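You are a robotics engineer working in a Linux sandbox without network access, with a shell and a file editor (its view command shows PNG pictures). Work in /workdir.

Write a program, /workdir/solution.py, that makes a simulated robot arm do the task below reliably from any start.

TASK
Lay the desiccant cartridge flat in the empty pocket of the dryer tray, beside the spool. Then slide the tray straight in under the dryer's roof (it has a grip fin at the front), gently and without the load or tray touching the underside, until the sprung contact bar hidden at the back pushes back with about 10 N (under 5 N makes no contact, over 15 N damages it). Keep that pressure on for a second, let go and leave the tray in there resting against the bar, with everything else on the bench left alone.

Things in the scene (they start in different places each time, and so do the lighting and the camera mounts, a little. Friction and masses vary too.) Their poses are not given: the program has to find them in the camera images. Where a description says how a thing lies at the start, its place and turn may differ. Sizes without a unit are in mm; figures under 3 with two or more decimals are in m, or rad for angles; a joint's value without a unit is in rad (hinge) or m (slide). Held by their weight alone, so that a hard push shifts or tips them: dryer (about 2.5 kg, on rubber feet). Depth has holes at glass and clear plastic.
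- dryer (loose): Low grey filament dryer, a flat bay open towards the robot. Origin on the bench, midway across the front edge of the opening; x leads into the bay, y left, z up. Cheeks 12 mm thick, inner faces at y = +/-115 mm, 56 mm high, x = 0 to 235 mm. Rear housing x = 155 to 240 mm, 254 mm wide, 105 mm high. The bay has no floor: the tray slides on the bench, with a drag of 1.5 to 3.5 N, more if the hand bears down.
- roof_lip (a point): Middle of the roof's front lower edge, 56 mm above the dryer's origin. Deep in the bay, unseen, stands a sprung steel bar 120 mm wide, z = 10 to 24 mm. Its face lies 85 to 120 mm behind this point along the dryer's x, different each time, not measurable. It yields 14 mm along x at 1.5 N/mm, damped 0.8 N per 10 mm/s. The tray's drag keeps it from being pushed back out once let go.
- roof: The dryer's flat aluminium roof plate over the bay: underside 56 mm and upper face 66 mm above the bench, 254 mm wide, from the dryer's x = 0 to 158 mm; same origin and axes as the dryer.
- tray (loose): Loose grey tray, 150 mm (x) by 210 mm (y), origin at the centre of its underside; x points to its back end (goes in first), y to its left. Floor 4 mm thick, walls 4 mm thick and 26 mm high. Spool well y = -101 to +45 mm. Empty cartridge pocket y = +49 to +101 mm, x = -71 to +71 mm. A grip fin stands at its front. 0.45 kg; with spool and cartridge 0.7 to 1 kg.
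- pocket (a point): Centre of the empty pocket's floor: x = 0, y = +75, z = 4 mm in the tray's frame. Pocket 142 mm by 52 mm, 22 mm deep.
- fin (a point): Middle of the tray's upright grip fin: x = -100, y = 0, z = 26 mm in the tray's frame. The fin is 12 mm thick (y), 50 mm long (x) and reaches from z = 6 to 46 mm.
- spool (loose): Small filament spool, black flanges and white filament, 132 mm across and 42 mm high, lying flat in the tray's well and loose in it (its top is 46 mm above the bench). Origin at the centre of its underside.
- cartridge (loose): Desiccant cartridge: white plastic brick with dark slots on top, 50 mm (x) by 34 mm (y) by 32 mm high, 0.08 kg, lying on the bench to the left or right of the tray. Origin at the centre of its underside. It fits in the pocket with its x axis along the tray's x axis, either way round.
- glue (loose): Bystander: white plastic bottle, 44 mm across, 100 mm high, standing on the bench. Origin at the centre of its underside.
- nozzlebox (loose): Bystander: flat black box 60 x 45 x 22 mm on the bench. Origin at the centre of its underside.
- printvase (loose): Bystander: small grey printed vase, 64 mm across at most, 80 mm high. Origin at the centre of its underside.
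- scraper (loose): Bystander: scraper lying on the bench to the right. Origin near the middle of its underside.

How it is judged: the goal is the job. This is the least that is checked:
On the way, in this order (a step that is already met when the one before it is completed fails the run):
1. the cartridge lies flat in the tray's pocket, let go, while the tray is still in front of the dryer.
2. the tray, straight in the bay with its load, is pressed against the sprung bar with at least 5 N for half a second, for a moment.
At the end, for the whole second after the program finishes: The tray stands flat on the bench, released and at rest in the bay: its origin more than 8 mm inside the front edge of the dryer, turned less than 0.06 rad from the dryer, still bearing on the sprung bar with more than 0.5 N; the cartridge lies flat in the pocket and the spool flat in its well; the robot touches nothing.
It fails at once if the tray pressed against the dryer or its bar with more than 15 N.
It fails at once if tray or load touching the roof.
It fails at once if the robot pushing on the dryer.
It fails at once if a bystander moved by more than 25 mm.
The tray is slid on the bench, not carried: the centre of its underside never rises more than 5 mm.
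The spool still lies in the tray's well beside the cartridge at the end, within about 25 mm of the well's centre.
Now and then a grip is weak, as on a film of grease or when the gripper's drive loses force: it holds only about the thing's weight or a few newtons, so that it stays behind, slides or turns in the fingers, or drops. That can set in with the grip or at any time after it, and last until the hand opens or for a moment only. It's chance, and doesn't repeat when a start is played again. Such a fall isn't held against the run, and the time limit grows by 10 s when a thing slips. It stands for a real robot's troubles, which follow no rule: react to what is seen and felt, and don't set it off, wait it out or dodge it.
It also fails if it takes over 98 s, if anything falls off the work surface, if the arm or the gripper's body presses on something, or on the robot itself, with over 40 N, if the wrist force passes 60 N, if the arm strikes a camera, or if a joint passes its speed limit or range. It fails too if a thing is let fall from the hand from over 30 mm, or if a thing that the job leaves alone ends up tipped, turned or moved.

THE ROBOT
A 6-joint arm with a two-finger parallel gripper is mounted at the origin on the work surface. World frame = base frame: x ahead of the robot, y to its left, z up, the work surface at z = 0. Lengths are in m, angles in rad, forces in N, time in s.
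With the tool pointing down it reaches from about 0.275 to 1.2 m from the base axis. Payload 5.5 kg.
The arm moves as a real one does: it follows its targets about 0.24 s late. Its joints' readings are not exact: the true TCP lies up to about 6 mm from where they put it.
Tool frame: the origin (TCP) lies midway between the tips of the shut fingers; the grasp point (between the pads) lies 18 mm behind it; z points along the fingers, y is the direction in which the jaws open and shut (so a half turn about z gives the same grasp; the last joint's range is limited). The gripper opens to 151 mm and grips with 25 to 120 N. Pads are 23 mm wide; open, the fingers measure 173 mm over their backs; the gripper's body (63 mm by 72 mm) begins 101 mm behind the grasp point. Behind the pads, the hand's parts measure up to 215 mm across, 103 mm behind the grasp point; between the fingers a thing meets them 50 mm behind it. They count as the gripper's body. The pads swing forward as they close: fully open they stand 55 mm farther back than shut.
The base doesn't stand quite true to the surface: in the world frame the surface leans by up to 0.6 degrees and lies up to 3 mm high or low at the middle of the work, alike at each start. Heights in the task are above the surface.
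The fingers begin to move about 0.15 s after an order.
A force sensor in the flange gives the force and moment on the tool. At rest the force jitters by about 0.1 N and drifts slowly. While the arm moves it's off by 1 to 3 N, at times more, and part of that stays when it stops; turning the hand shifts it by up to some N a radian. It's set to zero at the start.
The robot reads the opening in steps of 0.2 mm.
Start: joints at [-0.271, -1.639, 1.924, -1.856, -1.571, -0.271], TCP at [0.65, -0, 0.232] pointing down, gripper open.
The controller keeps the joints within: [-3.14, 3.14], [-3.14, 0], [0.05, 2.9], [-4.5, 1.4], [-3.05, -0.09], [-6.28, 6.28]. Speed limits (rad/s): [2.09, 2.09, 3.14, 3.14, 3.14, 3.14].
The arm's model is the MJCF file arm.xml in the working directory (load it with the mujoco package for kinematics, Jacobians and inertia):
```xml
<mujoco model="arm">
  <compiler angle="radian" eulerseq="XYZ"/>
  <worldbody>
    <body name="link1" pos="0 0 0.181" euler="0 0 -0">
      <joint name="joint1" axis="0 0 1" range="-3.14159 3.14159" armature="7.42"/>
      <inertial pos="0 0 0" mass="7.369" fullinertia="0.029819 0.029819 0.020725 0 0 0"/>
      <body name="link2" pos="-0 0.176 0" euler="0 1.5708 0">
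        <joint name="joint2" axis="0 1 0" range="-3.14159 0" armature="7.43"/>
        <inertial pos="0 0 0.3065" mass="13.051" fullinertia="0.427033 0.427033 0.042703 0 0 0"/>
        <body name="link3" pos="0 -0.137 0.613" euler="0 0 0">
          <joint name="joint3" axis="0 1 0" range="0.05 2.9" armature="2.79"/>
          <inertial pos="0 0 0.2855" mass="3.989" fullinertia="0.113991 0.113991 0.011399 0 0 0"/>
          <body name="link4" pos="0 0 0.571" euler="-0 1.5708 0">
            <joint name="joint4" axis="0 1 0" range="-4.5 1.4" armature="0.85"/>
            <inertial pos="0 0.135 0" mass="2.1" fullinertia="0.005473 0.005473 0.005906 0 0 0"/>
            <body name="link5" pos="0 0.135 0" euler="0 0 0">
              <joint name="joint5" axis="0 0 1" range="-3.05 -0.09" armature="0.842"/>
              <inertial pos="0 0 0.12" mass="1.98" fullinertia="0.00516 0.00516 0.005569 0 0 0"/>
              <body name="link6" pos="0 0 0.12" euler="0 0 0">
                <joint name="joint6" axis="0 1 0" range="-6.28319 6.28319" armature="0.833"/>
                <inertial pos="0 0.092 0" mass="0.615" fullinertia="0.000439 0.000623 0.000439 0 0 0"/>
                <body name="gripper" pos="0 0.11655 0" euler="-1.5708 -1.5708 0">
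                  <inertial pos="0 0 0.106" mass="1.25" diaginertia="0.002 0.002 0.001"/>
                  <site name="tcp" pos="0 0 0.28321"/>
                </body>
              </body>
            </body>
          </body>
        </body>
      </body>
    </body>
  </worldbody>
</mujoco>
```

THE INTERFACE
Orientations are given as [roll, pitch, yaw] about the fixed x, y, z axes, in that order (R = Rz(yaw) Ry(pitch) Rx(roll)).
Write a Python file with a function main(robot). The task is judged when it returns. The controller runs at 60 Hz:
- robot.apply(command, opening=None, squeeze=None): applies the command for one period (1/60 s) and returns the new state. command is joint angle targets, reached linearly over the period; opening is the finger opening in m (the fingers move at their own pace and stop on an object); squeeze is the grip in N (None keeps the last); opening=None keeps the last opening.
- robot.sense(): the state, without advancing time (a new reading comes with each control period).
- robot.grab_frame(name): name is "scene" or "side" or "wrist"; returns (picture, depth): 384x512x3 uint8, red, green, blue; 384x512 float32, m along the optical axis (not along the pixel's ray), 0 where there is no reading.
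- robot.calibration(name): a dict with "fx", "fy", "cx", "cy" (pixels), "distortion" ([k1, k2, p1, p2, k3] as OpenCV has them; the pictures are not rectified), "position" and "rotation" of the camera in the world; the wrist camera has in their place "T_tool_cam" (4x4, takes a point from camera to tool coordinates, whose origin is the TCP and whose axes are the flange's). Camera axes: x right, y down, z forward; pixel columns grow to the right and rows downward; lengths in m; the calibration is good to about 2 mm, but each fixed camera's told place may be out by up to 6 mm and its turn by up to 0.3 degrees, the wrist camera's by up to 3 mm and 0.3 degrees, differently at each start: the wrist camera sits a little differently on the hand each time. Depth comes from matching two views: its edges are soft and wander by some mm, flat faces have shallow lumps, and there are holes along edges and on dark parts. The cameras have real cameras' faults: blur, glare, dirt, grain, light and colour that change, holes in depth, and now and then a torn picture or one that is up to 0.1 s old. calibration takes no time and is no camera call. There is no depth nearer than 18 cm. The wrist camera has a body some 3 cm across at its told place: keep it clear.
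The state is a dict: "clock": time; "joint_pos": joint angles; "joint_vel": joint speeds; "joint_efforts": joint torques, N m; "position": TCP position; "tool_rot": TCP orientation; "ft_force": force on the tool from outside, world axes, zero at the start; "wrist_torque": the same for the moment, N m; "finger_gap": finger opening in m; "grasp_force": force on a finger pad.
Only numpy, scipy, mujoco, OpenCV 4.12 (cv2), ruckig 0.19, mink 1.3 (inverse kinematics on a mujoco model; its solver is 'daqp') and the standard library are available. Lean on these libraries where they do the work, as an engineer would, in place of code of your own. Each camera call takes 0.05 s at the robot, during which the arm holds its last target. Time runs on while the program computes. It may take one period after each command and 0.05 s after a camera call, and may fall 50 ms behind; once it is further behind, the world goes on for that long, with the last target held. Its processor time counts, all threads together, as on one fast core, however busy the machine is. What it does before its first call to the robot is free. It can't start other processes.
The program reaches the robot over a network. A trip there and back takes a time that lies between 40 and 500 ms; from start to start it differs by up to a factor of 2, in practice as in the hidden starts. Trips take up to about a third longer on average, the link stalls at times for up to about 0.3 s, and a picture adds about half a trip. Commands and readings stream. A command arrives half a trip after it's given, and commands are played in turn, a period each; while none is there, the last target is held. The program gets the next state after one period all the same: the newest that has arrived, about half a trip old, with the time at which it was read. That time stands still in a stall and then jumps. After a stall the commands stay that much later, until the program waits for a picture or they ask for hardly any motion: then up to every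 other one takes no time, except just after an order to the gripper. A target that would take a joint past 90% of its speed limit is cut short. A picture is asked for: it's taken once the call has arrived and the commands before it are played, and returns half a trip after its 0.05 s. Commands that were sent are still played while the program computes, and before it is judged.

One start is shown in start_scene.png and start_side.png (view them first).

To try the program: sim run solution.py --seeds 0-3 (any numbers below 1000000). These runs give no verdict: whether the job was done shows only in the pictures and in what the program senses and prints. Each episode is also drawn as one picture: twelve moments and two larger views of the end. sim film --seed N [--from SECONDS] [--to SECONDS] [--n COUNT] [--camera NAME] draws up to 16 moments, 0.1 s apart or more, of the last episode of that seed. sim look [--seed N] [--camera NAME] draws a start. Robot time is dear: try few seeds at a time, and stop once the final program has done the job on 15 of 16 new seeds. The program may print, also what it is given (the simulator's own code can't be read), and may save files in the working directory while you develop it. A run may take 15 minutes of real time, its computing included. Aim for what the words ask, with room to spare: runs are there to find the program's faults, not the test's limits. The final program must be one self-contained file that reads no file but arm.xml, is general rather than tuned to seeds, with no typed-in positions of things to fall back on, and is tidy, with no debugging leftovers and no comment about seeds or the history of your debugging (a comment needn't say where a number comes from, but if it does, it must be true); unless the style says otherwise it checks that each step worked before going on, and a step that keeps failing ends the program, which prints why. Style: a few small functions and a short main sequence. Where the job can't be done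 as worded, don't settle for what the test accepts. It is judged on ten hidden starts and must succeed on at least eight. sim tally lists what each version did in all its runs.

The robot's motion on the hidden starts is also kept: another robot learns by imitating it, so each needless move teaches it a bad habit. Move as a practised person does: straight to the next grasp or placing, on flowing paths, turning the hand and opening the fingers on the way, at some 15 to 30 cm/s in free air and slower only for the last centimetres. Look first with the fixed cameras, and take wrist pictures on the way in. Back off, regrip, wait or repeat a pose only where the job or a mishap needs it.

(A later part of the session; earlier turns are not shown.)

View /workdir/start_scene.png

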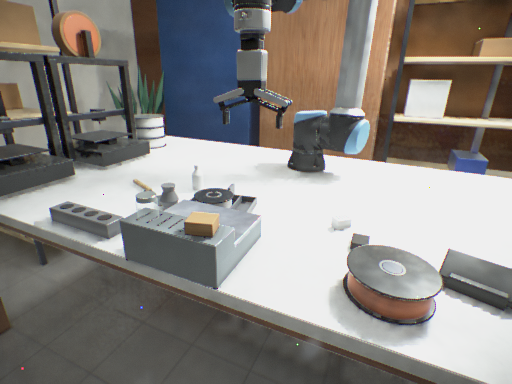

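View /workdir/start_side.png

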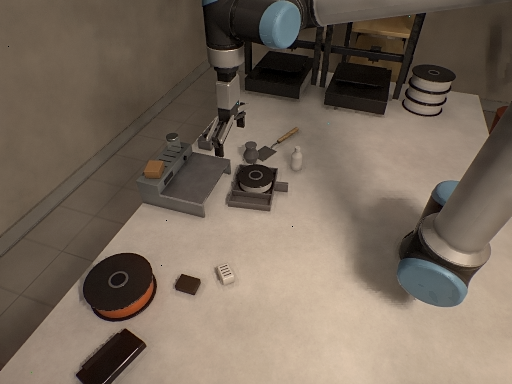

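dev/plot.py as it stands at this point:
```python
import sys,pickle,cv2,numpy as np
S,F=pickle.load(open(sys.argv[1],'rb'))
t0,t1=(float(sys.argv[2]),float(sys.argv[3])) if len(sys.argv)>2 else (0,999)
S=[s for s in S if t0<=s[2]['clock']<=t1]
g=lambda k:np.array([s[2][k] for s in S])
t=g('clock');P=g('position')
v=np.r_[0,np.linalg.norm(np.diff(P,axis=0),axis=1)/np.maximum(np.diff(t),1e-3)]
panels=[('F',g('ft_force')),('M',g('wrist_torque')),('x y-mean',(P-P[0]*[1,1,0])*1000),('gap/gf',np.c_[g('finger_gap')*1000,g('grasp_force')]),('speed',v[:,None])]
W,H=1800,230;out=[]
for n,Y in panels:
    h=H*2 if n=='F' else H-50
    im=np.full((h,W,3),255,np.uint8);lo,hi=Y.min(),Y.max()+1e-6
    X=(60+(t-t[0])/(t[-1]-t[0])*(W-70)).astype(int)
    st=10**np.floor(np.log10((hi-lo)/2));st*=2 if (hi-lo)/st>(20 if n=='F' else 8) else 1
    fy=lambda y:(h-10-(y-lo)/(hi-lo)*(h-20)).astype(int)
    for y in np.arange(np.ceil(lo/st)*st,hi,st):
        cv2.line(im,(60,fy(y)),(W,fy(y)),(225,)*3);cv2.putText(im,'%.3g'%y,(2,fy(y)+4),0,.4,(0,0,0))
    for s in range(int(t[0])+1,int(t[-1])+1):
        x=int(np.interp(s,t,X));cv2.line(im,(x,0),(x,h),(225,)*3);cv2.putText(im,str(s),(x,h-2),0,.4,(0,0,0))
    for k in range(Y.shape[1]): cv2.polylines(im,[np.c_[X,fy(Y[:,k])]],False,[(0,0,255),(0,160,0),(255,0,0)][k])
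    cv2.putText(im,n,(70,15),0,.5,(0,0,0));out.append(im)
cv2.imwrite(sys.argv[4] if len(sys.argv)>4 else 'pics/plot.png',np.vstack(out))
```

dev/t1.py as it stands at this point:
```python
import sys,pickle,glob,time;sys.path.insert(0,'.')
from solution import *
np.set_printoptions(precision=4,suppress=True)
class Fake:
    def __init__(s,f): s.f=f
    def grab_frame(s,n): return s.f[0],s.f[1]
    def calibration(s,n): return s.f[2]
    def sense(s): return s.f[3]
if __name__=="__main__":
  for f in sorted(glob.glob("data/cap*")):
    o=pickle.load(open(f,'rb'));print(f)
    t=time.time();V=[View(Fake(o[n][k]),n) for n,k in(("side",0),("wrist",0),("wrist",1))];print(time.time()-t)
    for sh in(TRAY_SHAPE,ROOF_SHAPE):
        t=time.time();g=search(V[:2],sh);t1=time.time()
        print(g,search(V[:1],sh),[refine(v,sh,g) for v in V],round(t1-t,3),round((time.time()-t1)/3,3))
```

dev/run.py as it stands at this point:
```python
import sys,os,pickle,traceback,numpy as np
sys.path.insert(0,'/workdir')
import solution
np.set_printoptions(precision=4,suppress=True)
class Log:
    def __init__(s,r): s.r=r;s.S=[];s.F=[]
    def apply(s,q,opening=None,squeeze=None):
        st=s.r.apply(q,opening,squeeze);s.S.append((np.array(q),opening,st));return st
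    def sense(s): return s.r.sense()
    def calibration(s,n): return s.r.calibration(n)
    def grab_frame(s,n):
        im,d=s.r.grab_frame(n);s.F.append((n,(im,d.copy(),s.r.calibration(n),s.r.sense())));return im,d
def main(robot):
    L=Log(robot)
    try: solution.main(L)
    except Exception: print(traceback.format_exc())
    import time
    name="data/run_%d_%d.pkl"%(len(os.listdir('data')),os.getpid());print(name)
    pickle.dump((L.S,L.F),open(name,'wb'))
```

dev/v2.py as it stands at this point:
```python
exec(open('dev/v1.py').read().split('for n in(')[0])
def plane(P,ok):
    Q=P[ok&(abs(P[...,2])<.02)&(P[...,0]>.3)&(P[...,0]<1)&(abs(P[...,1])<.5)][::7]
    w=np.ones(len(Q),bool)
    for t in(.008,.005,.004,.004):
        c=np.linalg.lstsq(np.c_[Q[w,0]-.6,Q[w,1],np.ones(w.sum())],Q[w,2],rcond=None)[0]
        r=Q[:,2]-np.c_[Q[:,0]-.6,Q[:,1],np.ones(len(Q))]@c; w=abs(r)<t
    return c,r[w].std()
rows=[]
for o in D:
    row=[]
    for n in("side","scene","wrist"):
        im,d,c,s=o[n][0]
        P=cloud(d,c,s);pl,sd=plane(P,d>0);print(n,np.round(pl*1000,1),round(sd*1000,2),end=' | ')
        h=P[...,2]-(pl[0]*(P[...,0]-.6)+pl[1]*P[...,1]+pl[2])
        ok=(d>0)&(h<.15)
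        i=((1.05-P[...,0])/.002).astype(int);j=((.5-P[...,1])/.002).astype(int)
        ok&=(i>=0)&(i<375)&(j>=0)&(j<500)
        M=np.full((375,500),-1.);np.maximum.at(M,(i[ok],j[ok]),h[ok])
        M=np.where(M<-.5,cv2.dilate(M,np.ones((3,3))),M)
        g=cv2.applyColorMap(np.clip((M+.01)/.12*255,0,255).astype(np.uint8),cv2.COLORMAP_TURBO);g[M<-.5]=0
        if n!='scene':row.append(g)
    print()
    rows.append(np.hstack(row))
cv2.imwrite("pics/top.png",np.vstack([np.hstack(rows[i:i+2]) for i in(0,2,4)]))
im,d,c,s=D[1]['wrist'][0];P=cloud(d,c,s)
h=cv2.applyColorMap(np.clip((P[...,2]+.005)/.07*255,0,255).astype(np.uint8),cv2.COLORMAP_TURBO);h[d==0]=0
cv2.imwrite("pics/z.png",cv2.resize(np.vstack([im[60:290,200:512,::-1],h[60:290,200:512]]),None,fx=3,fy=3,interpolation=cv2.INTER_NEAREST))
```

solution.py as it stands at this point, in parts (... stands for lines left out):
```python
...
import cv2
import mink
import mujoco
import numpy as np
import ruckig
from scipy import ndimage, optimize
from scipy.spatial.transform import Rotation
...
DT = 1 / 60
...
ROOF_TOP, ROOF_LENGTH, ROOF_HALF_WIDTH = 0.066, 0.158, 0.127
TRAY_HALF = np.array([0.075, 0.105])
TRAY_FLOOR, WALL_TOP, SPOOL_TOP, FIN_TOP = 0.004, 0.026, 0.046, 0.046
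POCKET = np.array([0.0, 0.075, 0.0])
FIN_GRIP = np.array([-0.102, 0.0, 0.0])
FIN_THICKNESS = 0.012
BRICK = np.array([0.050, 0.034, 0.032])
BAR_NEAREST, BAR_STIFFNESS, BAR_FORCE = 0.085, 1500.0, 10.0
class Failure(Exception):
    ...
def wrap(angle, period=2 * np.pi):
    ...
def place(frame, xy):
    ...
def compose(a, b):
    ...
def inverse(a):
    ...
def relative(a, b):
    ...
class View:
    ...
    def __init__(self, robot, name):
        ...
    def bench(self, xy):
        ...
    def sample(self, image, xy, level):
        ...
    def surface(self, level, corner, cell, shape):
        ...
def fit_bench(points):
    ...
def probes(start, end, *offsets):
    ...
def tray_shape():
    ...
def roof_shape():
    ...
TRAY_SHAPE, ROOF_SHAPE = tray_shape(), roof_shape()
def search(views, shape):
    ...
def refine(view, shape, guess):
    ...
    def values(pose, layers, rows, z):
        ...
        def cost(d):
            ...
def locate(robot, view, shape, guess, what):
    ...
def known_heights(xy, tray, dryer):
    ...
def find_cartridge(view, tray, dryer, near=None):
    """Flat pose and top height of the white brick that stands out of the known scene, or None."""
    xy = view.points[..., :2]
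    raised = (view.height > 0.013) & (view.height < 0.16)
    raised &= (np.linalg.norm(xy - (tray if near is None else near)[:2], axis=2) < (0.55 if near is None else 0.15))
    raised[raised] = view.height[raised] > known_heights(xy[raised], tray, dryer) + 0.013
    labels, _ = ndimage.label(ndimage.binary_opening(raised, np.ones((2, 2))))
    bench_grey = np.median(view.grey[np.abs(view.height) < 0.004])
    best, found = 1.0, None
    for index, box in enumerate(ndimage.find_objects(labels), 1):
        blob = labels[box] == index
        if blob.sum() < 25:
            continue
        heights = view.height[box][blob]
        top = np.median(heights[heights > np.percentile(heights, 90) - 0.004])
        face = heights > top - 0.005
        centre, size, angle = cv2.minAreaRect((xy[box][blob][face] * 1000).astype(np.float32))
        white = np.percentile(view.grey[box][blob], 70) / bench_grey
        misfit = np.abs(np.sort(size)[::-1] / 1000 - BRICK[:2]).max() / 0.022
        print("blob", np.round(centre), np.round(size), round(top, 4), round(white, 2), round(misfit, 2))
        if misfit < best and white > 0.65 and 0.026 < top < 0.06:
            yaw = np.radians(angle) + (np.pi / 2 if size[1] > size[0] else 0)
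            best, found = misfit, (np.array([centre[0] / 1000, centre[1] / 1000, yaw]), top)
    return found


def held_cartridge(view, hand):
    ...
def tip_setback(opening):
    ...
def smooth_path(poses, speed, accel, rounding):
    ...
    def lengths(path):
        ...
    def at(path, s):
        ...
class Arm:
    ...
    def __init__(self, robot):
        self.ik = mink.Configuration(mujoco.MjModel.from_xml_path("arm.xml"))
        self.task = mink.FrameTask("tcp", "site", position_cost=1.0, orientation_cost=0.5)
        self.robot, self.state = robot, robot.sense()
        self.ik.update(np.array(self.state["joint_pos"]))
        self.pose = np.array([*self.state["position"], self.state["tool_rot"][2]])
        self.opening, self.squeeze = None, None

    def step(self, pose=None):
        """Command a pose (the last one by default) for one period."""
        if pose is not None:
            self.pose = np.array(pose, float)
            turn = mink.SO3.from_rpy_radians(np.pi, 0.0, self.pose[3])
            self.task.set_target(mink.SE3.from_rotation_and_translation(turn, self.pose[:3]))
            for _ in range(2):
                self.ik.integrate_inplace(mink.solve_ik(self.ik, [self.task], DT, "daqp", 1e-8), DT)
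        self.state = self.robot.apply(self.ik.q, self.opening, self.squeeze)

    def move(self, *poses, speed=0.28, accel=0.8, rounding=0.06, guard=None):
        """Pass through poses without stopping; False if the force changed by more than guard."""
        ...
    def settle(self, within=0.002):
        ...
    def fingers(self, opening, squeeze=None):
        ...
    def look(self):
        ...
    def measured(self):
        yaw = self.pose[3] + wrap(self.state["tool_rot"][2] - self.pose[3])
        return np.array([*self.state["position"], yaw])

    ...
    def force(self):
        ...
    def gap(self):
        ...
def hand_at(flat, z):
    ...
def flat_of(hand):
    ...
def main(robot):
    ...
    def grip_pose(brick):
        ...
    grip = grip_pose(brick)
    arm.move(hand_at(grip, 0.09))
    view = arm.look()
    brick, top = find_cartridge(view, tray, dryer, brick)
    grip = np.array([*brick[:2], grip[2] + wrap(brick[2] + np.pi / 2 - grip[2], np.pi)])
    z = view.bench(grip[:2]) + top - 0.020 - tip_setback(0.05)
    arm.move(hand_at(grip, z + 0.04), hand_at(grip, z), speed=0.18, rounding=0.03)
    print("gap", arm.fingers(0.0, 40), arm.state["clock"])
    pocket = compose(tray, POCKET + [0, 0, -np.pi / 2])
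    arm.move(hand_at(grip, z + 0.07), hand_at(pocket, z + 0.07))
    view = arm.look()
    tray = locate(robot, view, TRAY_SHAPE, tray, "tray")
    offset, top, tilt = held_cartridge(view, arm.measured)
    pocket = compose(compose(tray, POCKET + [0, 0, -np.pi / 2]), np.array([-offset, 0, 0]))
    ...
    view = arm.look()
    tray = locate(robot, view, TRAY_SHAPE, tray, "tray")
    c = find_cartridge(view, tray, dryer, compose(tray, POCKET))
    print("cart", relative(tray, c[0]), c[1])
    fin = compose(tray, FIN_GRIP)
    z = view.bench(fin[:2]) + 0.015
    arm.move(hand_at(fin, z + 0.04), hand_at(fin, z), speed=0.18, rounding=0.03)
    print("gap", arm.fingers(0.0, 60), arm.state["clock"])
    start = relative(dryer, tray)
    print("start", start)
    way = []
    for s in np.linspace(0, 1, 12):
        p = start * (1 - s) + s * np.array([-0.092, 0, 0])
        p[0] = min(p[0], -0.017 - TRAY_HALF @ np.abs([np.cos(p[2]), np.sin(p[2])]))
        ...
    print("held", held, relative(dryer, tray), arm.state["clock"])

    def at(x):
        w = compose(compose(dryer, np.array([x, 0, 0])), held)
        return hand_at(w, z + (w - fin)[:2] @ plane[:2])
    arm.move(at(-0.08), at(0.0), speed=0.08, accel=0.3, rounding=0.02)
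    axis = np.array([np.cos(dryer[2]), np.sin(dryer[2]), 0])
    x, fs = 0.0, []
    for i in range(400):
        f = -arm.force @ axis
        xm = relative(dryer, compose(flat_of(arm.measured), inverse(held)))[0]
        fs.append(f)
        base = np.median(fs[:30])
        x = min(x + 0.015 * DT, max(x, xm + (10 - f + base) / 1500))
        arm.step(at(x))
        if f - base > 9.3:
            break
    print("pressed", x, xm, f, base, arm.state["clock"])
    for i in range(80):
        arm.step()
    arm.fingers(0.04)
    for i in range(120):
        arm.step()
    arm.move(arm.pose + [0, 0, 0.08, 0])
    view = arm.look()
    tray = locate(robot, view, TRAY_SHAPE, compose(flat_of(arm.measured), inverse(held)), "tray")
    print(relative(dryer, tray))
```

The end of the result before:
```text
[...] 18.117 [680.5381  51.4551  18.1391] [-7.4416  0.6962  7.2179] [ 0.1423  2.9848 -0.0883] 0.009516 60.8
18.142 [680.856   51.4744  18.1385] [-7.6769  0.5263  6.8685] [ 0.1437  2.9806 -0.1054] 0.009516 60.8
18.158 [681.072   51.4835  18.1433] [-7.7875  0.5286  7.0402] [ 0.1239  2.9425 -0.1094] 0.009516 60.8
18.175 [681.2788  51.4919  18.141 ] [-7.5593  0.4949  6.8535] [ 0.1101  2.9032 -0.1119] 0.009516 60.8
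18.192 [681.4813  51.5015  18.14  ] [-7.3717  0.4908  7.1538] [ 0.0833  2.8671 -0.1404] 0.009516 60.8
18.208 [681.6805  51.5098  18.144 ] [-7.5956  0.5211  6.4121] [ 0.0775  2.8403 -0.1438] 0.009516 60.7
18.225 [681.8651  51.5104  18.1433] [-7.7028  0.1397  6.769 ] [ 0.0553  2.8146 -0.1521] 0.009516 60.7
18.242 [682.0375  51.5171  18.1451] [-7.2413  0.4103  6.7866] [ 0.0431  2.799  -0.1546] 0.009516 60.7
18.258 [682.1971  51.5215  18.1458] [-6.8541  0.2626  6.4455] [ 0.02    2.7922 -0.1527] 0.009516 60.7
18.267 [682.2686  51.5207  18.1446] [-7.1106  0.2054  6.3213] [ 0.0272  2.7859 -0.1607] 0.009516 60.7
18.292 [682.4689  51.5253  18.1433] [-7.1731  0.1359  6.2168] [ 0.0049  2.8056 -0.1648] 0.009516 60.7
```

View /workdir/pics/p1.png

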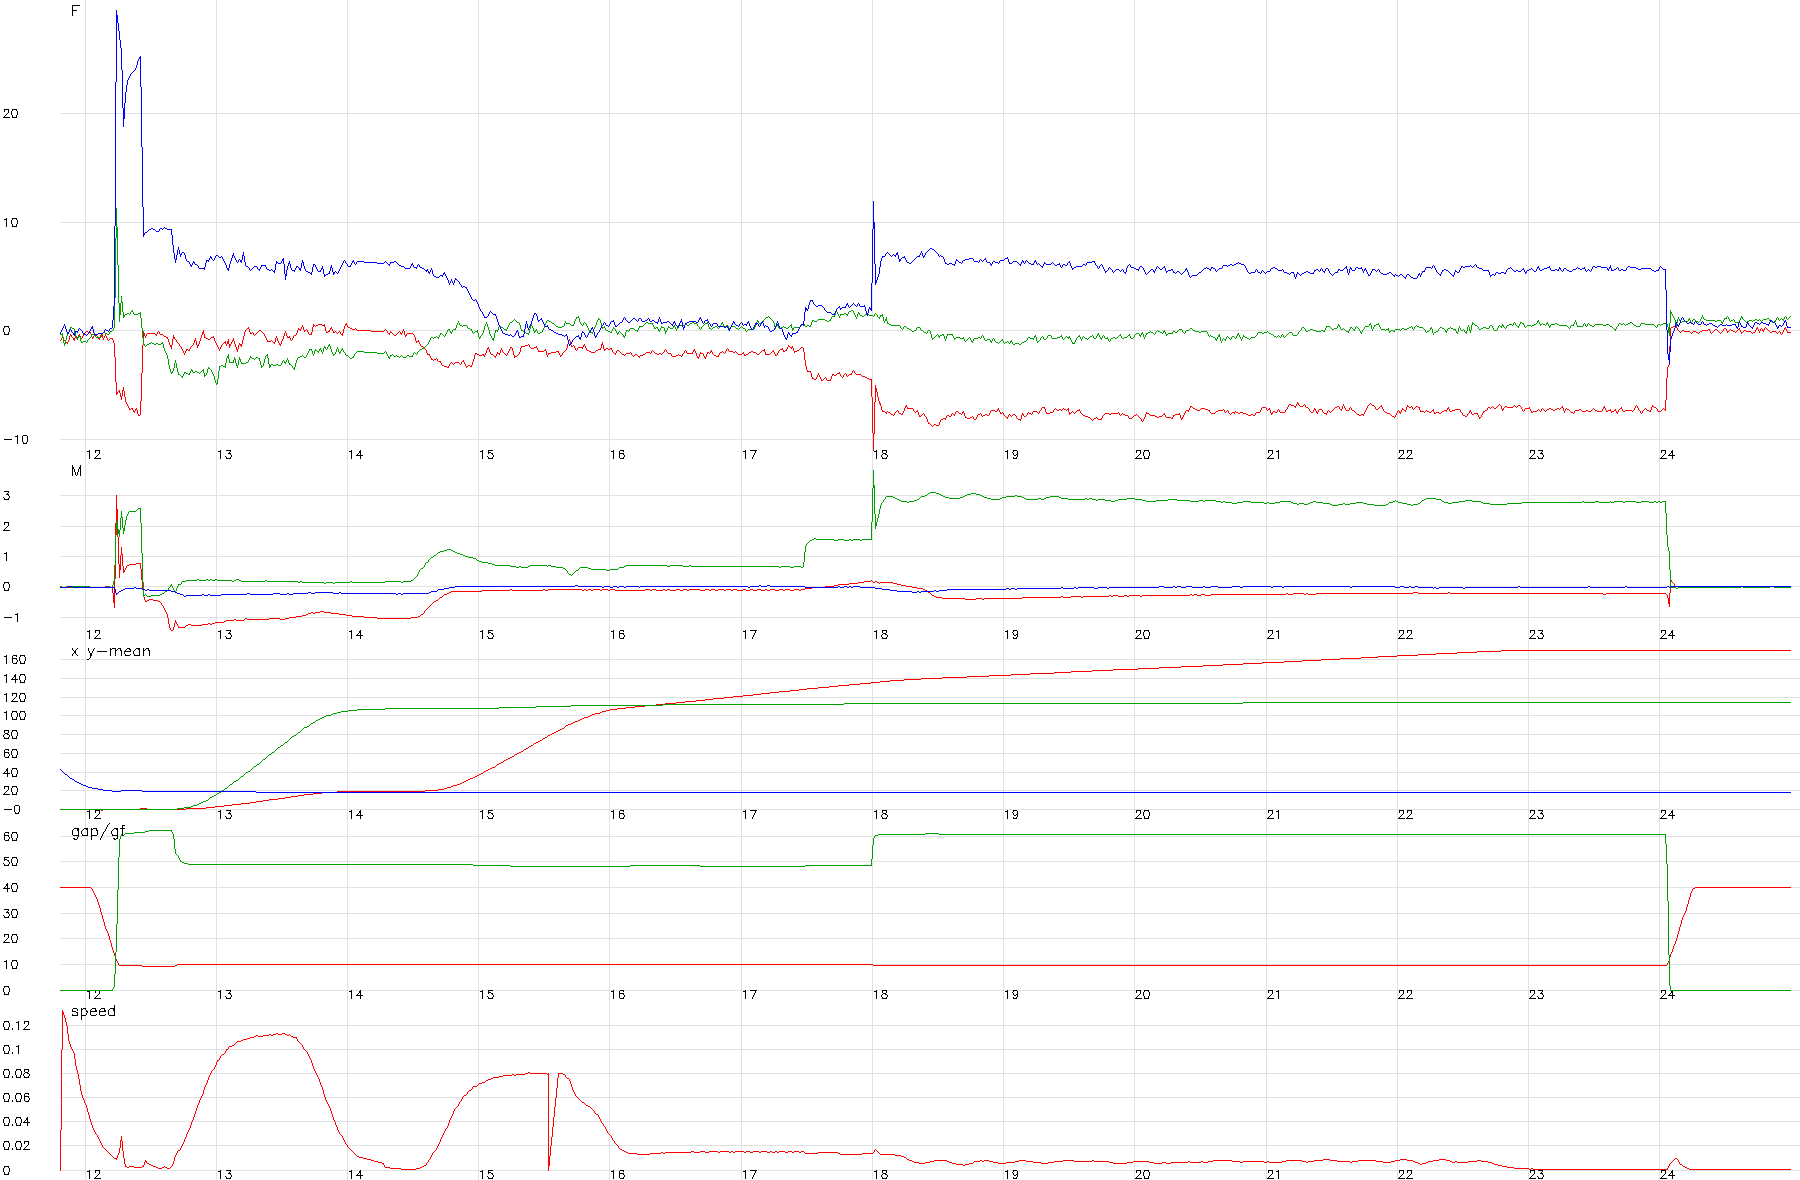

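```bash
cd /workdir; sim film --seed 1 --from 12 --to 24 --n 12 --camera side; sim film --seed 1 --from 16 --to 24 --n 9 --camera wrist; python dev/plot.py data/run_6* 18 21.5 pics/p0.png
```

```text
picture: /workdir/pics/part_0_1.png
picture: /workdir/pics/part_1_1.png
```

View /workdir/pics/part_0_1.png

View /workdir/pics/part_1_1.png

View /workdir/pics/p0.png

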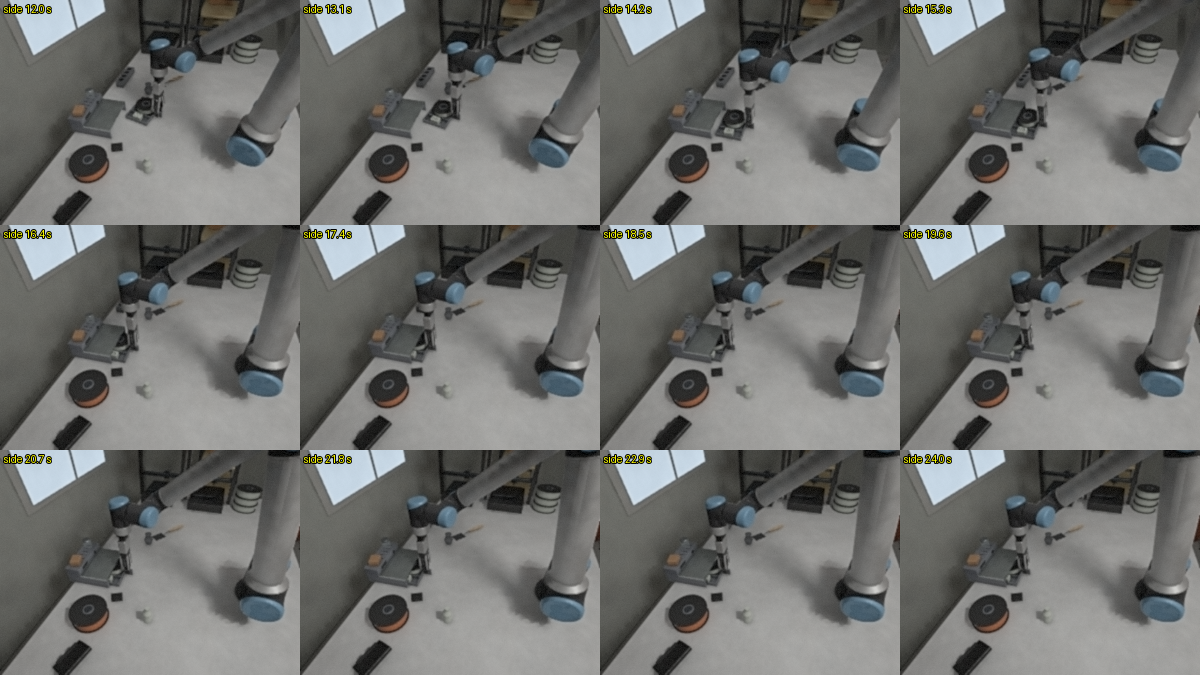

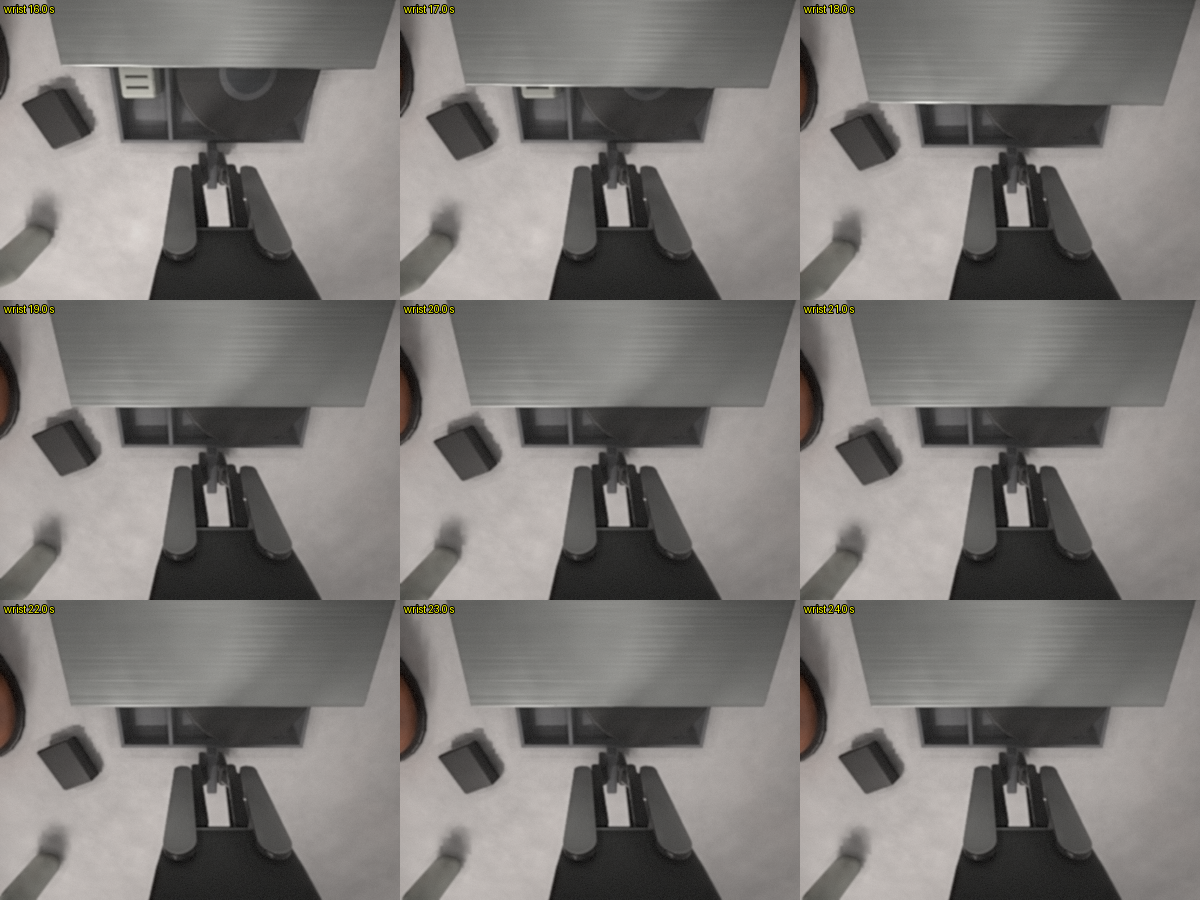

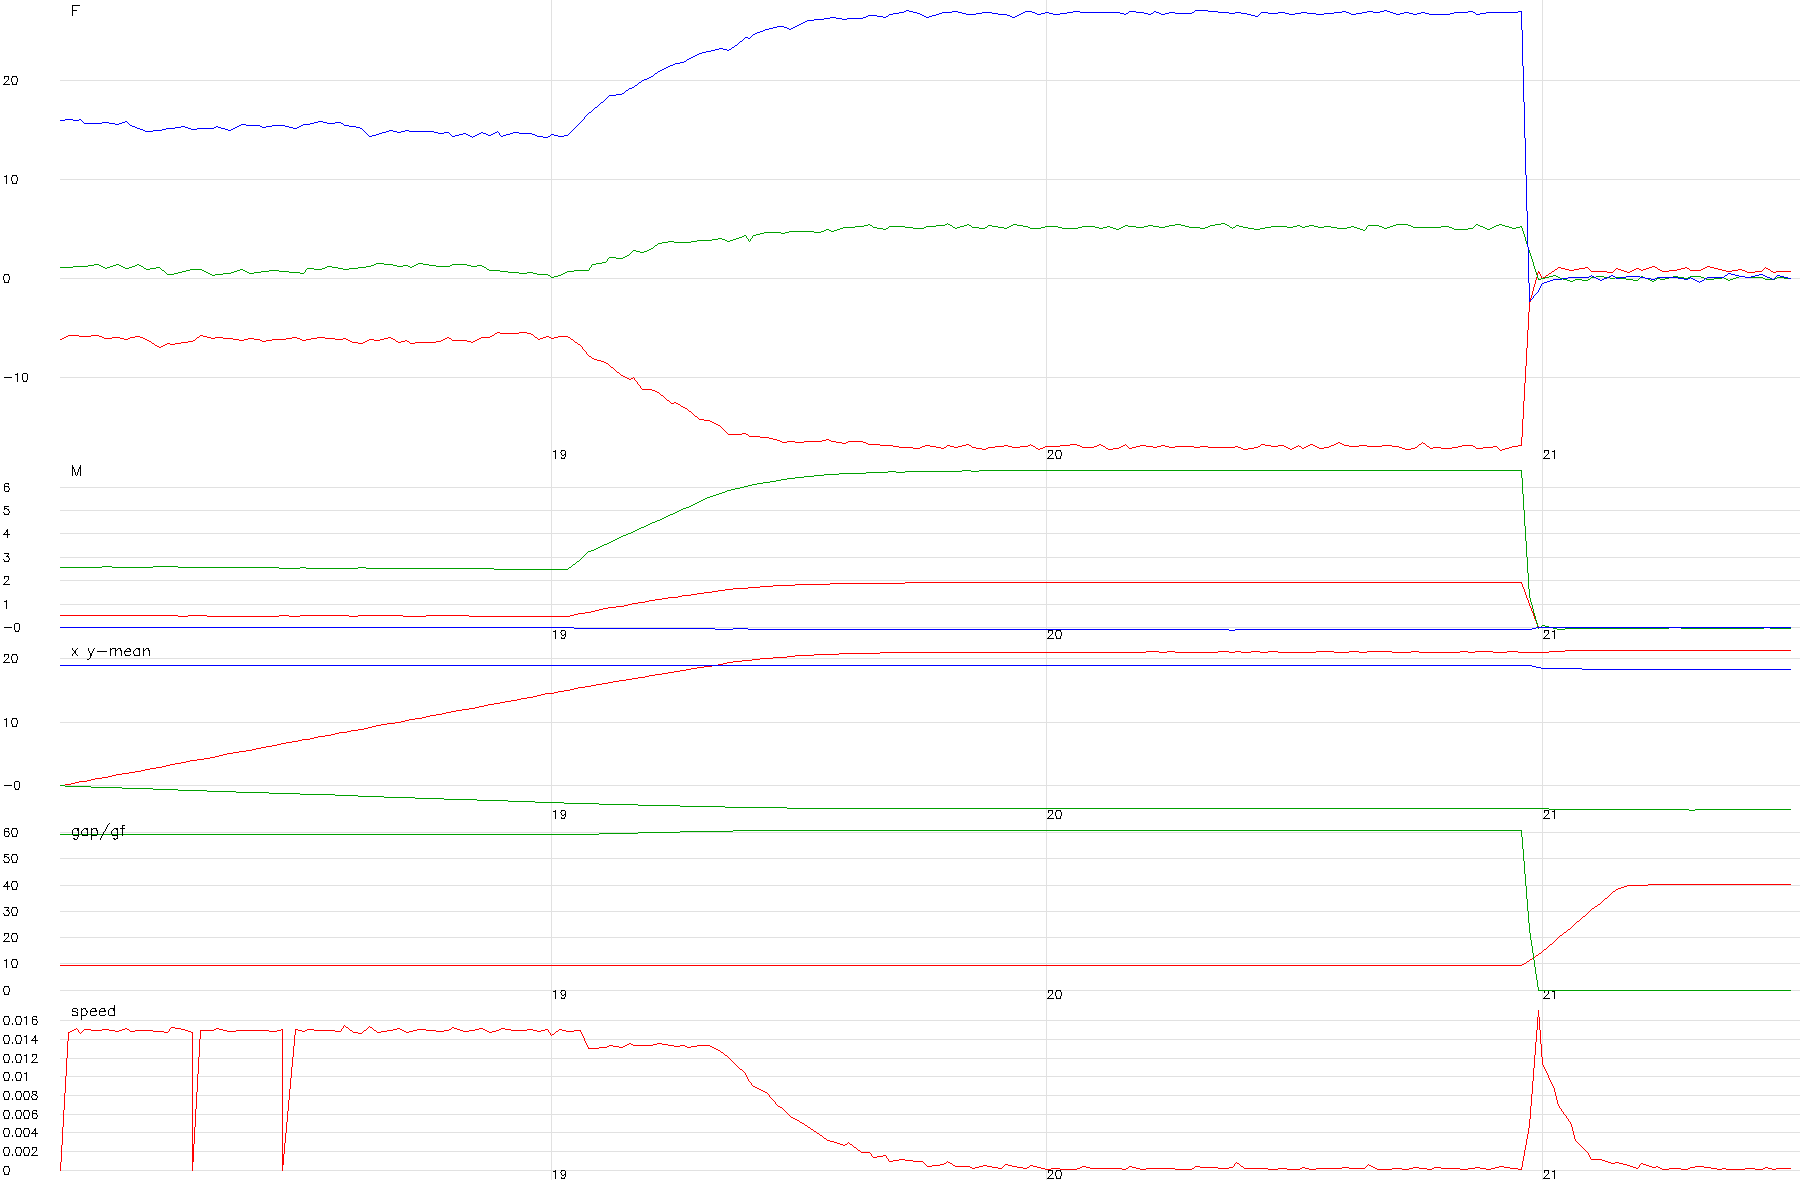

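```bash
cd /workdir; cat > dev/t4.py <<'E'
from t1 import *
for f in sorted(glob.glob("data/cap*")):
    o=pickle.load(open(f,'rb'))
    v=View(Fake(o['side'][0]),'side');P=v.points[abs(v.height)<.004]
    print([round(np.percentile(P[(abs(P[:,1]-y)<.03)&(P[:,0]<1.2),0],99.7),3) for y in(-.6,.22,.55)])
o=pickle.load(open(sorted(glob.glob("data/cap*"))[2],'rb'))
cv2.imwrite('pics/z.png',np.vstack([cv2.resize(o['scene'][0][0][170:330,110:350,::-1],None,fx=4,fy=4,interpolation=cv2.INTER_CUBIC),cv2.resize(o['side'][0][0][120:280,70:310,::-1],None,fx=4,fy=4,interpolation=cv2.INTER_CUBIC)]))
E
python dev/t4.py
python - <<'E'
s=open('solution.py').read()
s=s.replace('''        self.opening, self.squeeze = None, None
''','''        self.opening, self.squeeze = None, None
        self.unloaded, self.lift = None, 0.0
''')
s=s.replace('''        if pose is not None:
            self.pose = np.array(pose, float)
            turn = mink.SO3.from_rpy_radians(np.pi, 0.0, self.pose[3])
            self.task.set_target(mink.SE3.from_rotation_and_translation(turn, self.pose[:3]))
            for _ in range(2):
                self.ik.integrate_inplace(mink.solve_ik(self.ik, [self.task], DT, "daqp", 1e-8), DT)
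''','''        if pose is not None:
            self.pose = np.array(pose, float)
        if self.unloaded is not None:
            bearing = self.force[2] - self.unloaded[2] - 1.0
            self.lift = np.clip(self.lift + 7e-5 * bearing * DT, -0.004, 0.003)
        turn = mink.SO3.from_rpy_radians(np.pi, 0.0, self.pose[3])
        self.task.set_target(mink.SE3.from_rotation_and_translation(turn, self.pose[:3] + [0, 0, self.lift]))
        for _ in range(2):
            self.ik.integrate_inplace(mink.solve_ik(self.ik, [self.task], DT, "daqp", 1e-8), DT)
''')
s=s.replace("np.array([*self.state[\"position\"], yaw])","np.array([*(self.state[\"position\"] - [0, 0, self.lift]), yaw])")
s=s.replace('''    print("gap", arm.fingers(0.0, 40)''','''    arm.settle(0.003)
    print("gap", arm.fingers(0.0, 30)''')
s=s.replace('''    print("gap", arm.fingers(0.0, 60)''','''    arm.settle(0.003)
    arm.unloaded = arm.force
    print("gap", arm.fingers(0.0, 40)''')
s=s.replace('''    x, fs = 0.0, []
''','''    x, fs, onset = 0.0, [], 1
''')
s=s.replace('''        if f - base > 9.3:''','''        if f - base > 2.5:
            onset = min(onset, xm)
        if f - base > 9.5 or xm > onset + 0.012:''')
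s=s.replace('''    arm.fingers(0.04)
    for i in range(120):
        arm.step()
''','''    arm.fingers(0.04)
''')
s=s.replace('''    tray = locate(robot, view, TRAY_SHAPE, compose(flat_of(arm.measured), inverse(held)), "tray")
    print(relative(dryer, tray))''','''    print("dryer moved", relative(dryer, refine(view, ROOF_SHAPE, dryer)[0]))''')
s=s.replace('''        print("blob", np.round(centre), np.round(size), round(top, 4), round(white, 2), round(misfit, 2))
''','')
open('solution.py','w').write(s)
E
sim run dev/run.py --seeds 1-3
```

View /workdir/pics/z.png

```text
[np.float64(0.818), np.float64(0.953), np.float64(0.961)]
[np.float64(0.813), np.float64(0.955), np.float64(0.96)]
[np.float64(0.81), np.float64(0.954), np.float64(0.958)]
[np.float64(0.821), np.float64(0.959), np.float64(0.967)]
[np.float64(0.812), np.float64(0.955), np.float64(0.961)]
[np.float64(0.82), np.float64(0.957), np.float64(0.962)]
seed 1: ran (24.57 s, 0.16 s of it while the program computed)
  peaks (forces smoothed over 0.04 s; joint_speed as a share of its limit): {'wrist_N': 10.87, 'joint_speed': 0.54}
  printed:
    tray [ 0.6432 -0.08   -0.2063] 0.6002602655900335
    dryer [0.7561 0.0561 0.0496] 0.9289750619854094
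    gap 0.048861 4.9
    tray [ 0.6443 -0.0821 -0.2004] 0.6512908947381157
    held [-0.0066  0.0165] 0.024867098208517884 -0.30721656708782813
    z 0.012517811043602358 0.016939723514241684
    tray [ 0.643  -0.0815 -0.1987] 0.7022557936682484
    cart [0.0013 0.0803 3.119 ] 0.035913154
    gap 0.010431 13.025
    start [-0.1197 -0.1318 -0.2483]
    tray [0.6646 0.0508 0.0394] 0.724194627151721
    held [-0.1021 -0.0009  0.0092] [-0.0917 -0.0008 -0.0102] 14.925
    pressed 0.03369400213985482 0.030662022321543803 7.1764261409045815 1.7243958683711147 19.9583
    dryer moved [0.0104 0.0004 0.0071]
    data/run_8_6628.pkl
seed 2: ran (25.44 s, 0.14 s of it while the program computed)
  peaks (forces smoothed over 0.04 s; joint_speed as a share of its limit): {'wrist_N': 14.62, 'joint_speed': 0.56}
  printed:
    tray [ 0.5854 -0.1157 -0.114 ] 0.6202215661755445
    dryer [ 0.7286 -0.0425 -0.1555] 0.919511437295906
    gap 0.049044000000000004 5.2
    tray [ 0.584  -0.1135 -0.1118] 0.6508580901930997
    held [-0.0086  0.0153] 0.024315781858077493 -0.29796575880677134
    z 0.01228103152842024 0.015803025835607373
    tray [ 0.5841 -0.1177 -0.108 ] 0.7329585792118488
    cart [-0.0021  0.0798  3.1633] 0.03604065
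    gap 0.010431 13.9917
    start [-0.1311 -0.0966  0.0475]
    tray [ 0.6375 -0.0315 -0.1644] 0.7318917155804995
    held [-0.1021  0.0017  0.0088] [-0.0917 -0.0033 -0.0089] 15.8833
    pressed 0.034753788509098105 0.03344986258391636 11.920640113876665 1.8546779362820476 20.75
    dryer moved [-0.0017  0.0008 -0.0013]
    data/run_9_6627.pkl
seed 3: ran (26.39 s, 0.15 s of it while the program computed)
  peaks (forces smoothed over 0.04 s; joint_speed as a share of its limit): {'wrist_N': 13.35, 'joint_speed': 0.56}
  printed:
    tray [0.6181 0.0271 0.0915] 0.6249443957275604
    dryer [0.7206 0.0258 0.0172] 0.9221455024316153
    gap 0.048861 4.7333
    tray [0.6155 0.0258 0.0908] 0.6170203836423477
    held [-0.0123  0.0178] 0.024430623383194006 -0.1573061338199643
    z 0.009882915935732237 0.016157866436763608
    tray [0.6168 0.0267 0.0931] 0.6976621731033235
    cart [-0.0005  0.0745 -0.0384] 0.036019385
    gap 0.010248 12.6583
    start [-0.1037  0.0027  0.0759]
    tray [0.6289 0.0234 0.0222] 0.6741555486131754
    held [-0.1027  0.0012 -0.0023] [-0.0917 -0.0008  0.005 ] 13.625
    pressed 0.019341112308604275 0.017933662217131108 10.857592457750139 2.6274608518460614 21.85
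    dryer moved [-0.0013 -0.0004  0.0041]
    data/run_10_6631.pkl
seed 1 drawn, picture: /workdir/pics/film_11_1.png
seed 2 drawn, picture: /workdir/pics/film_11_2.png
seed 3 drawn, picture: /workdir/pics/film_11_3.png
3 run
```

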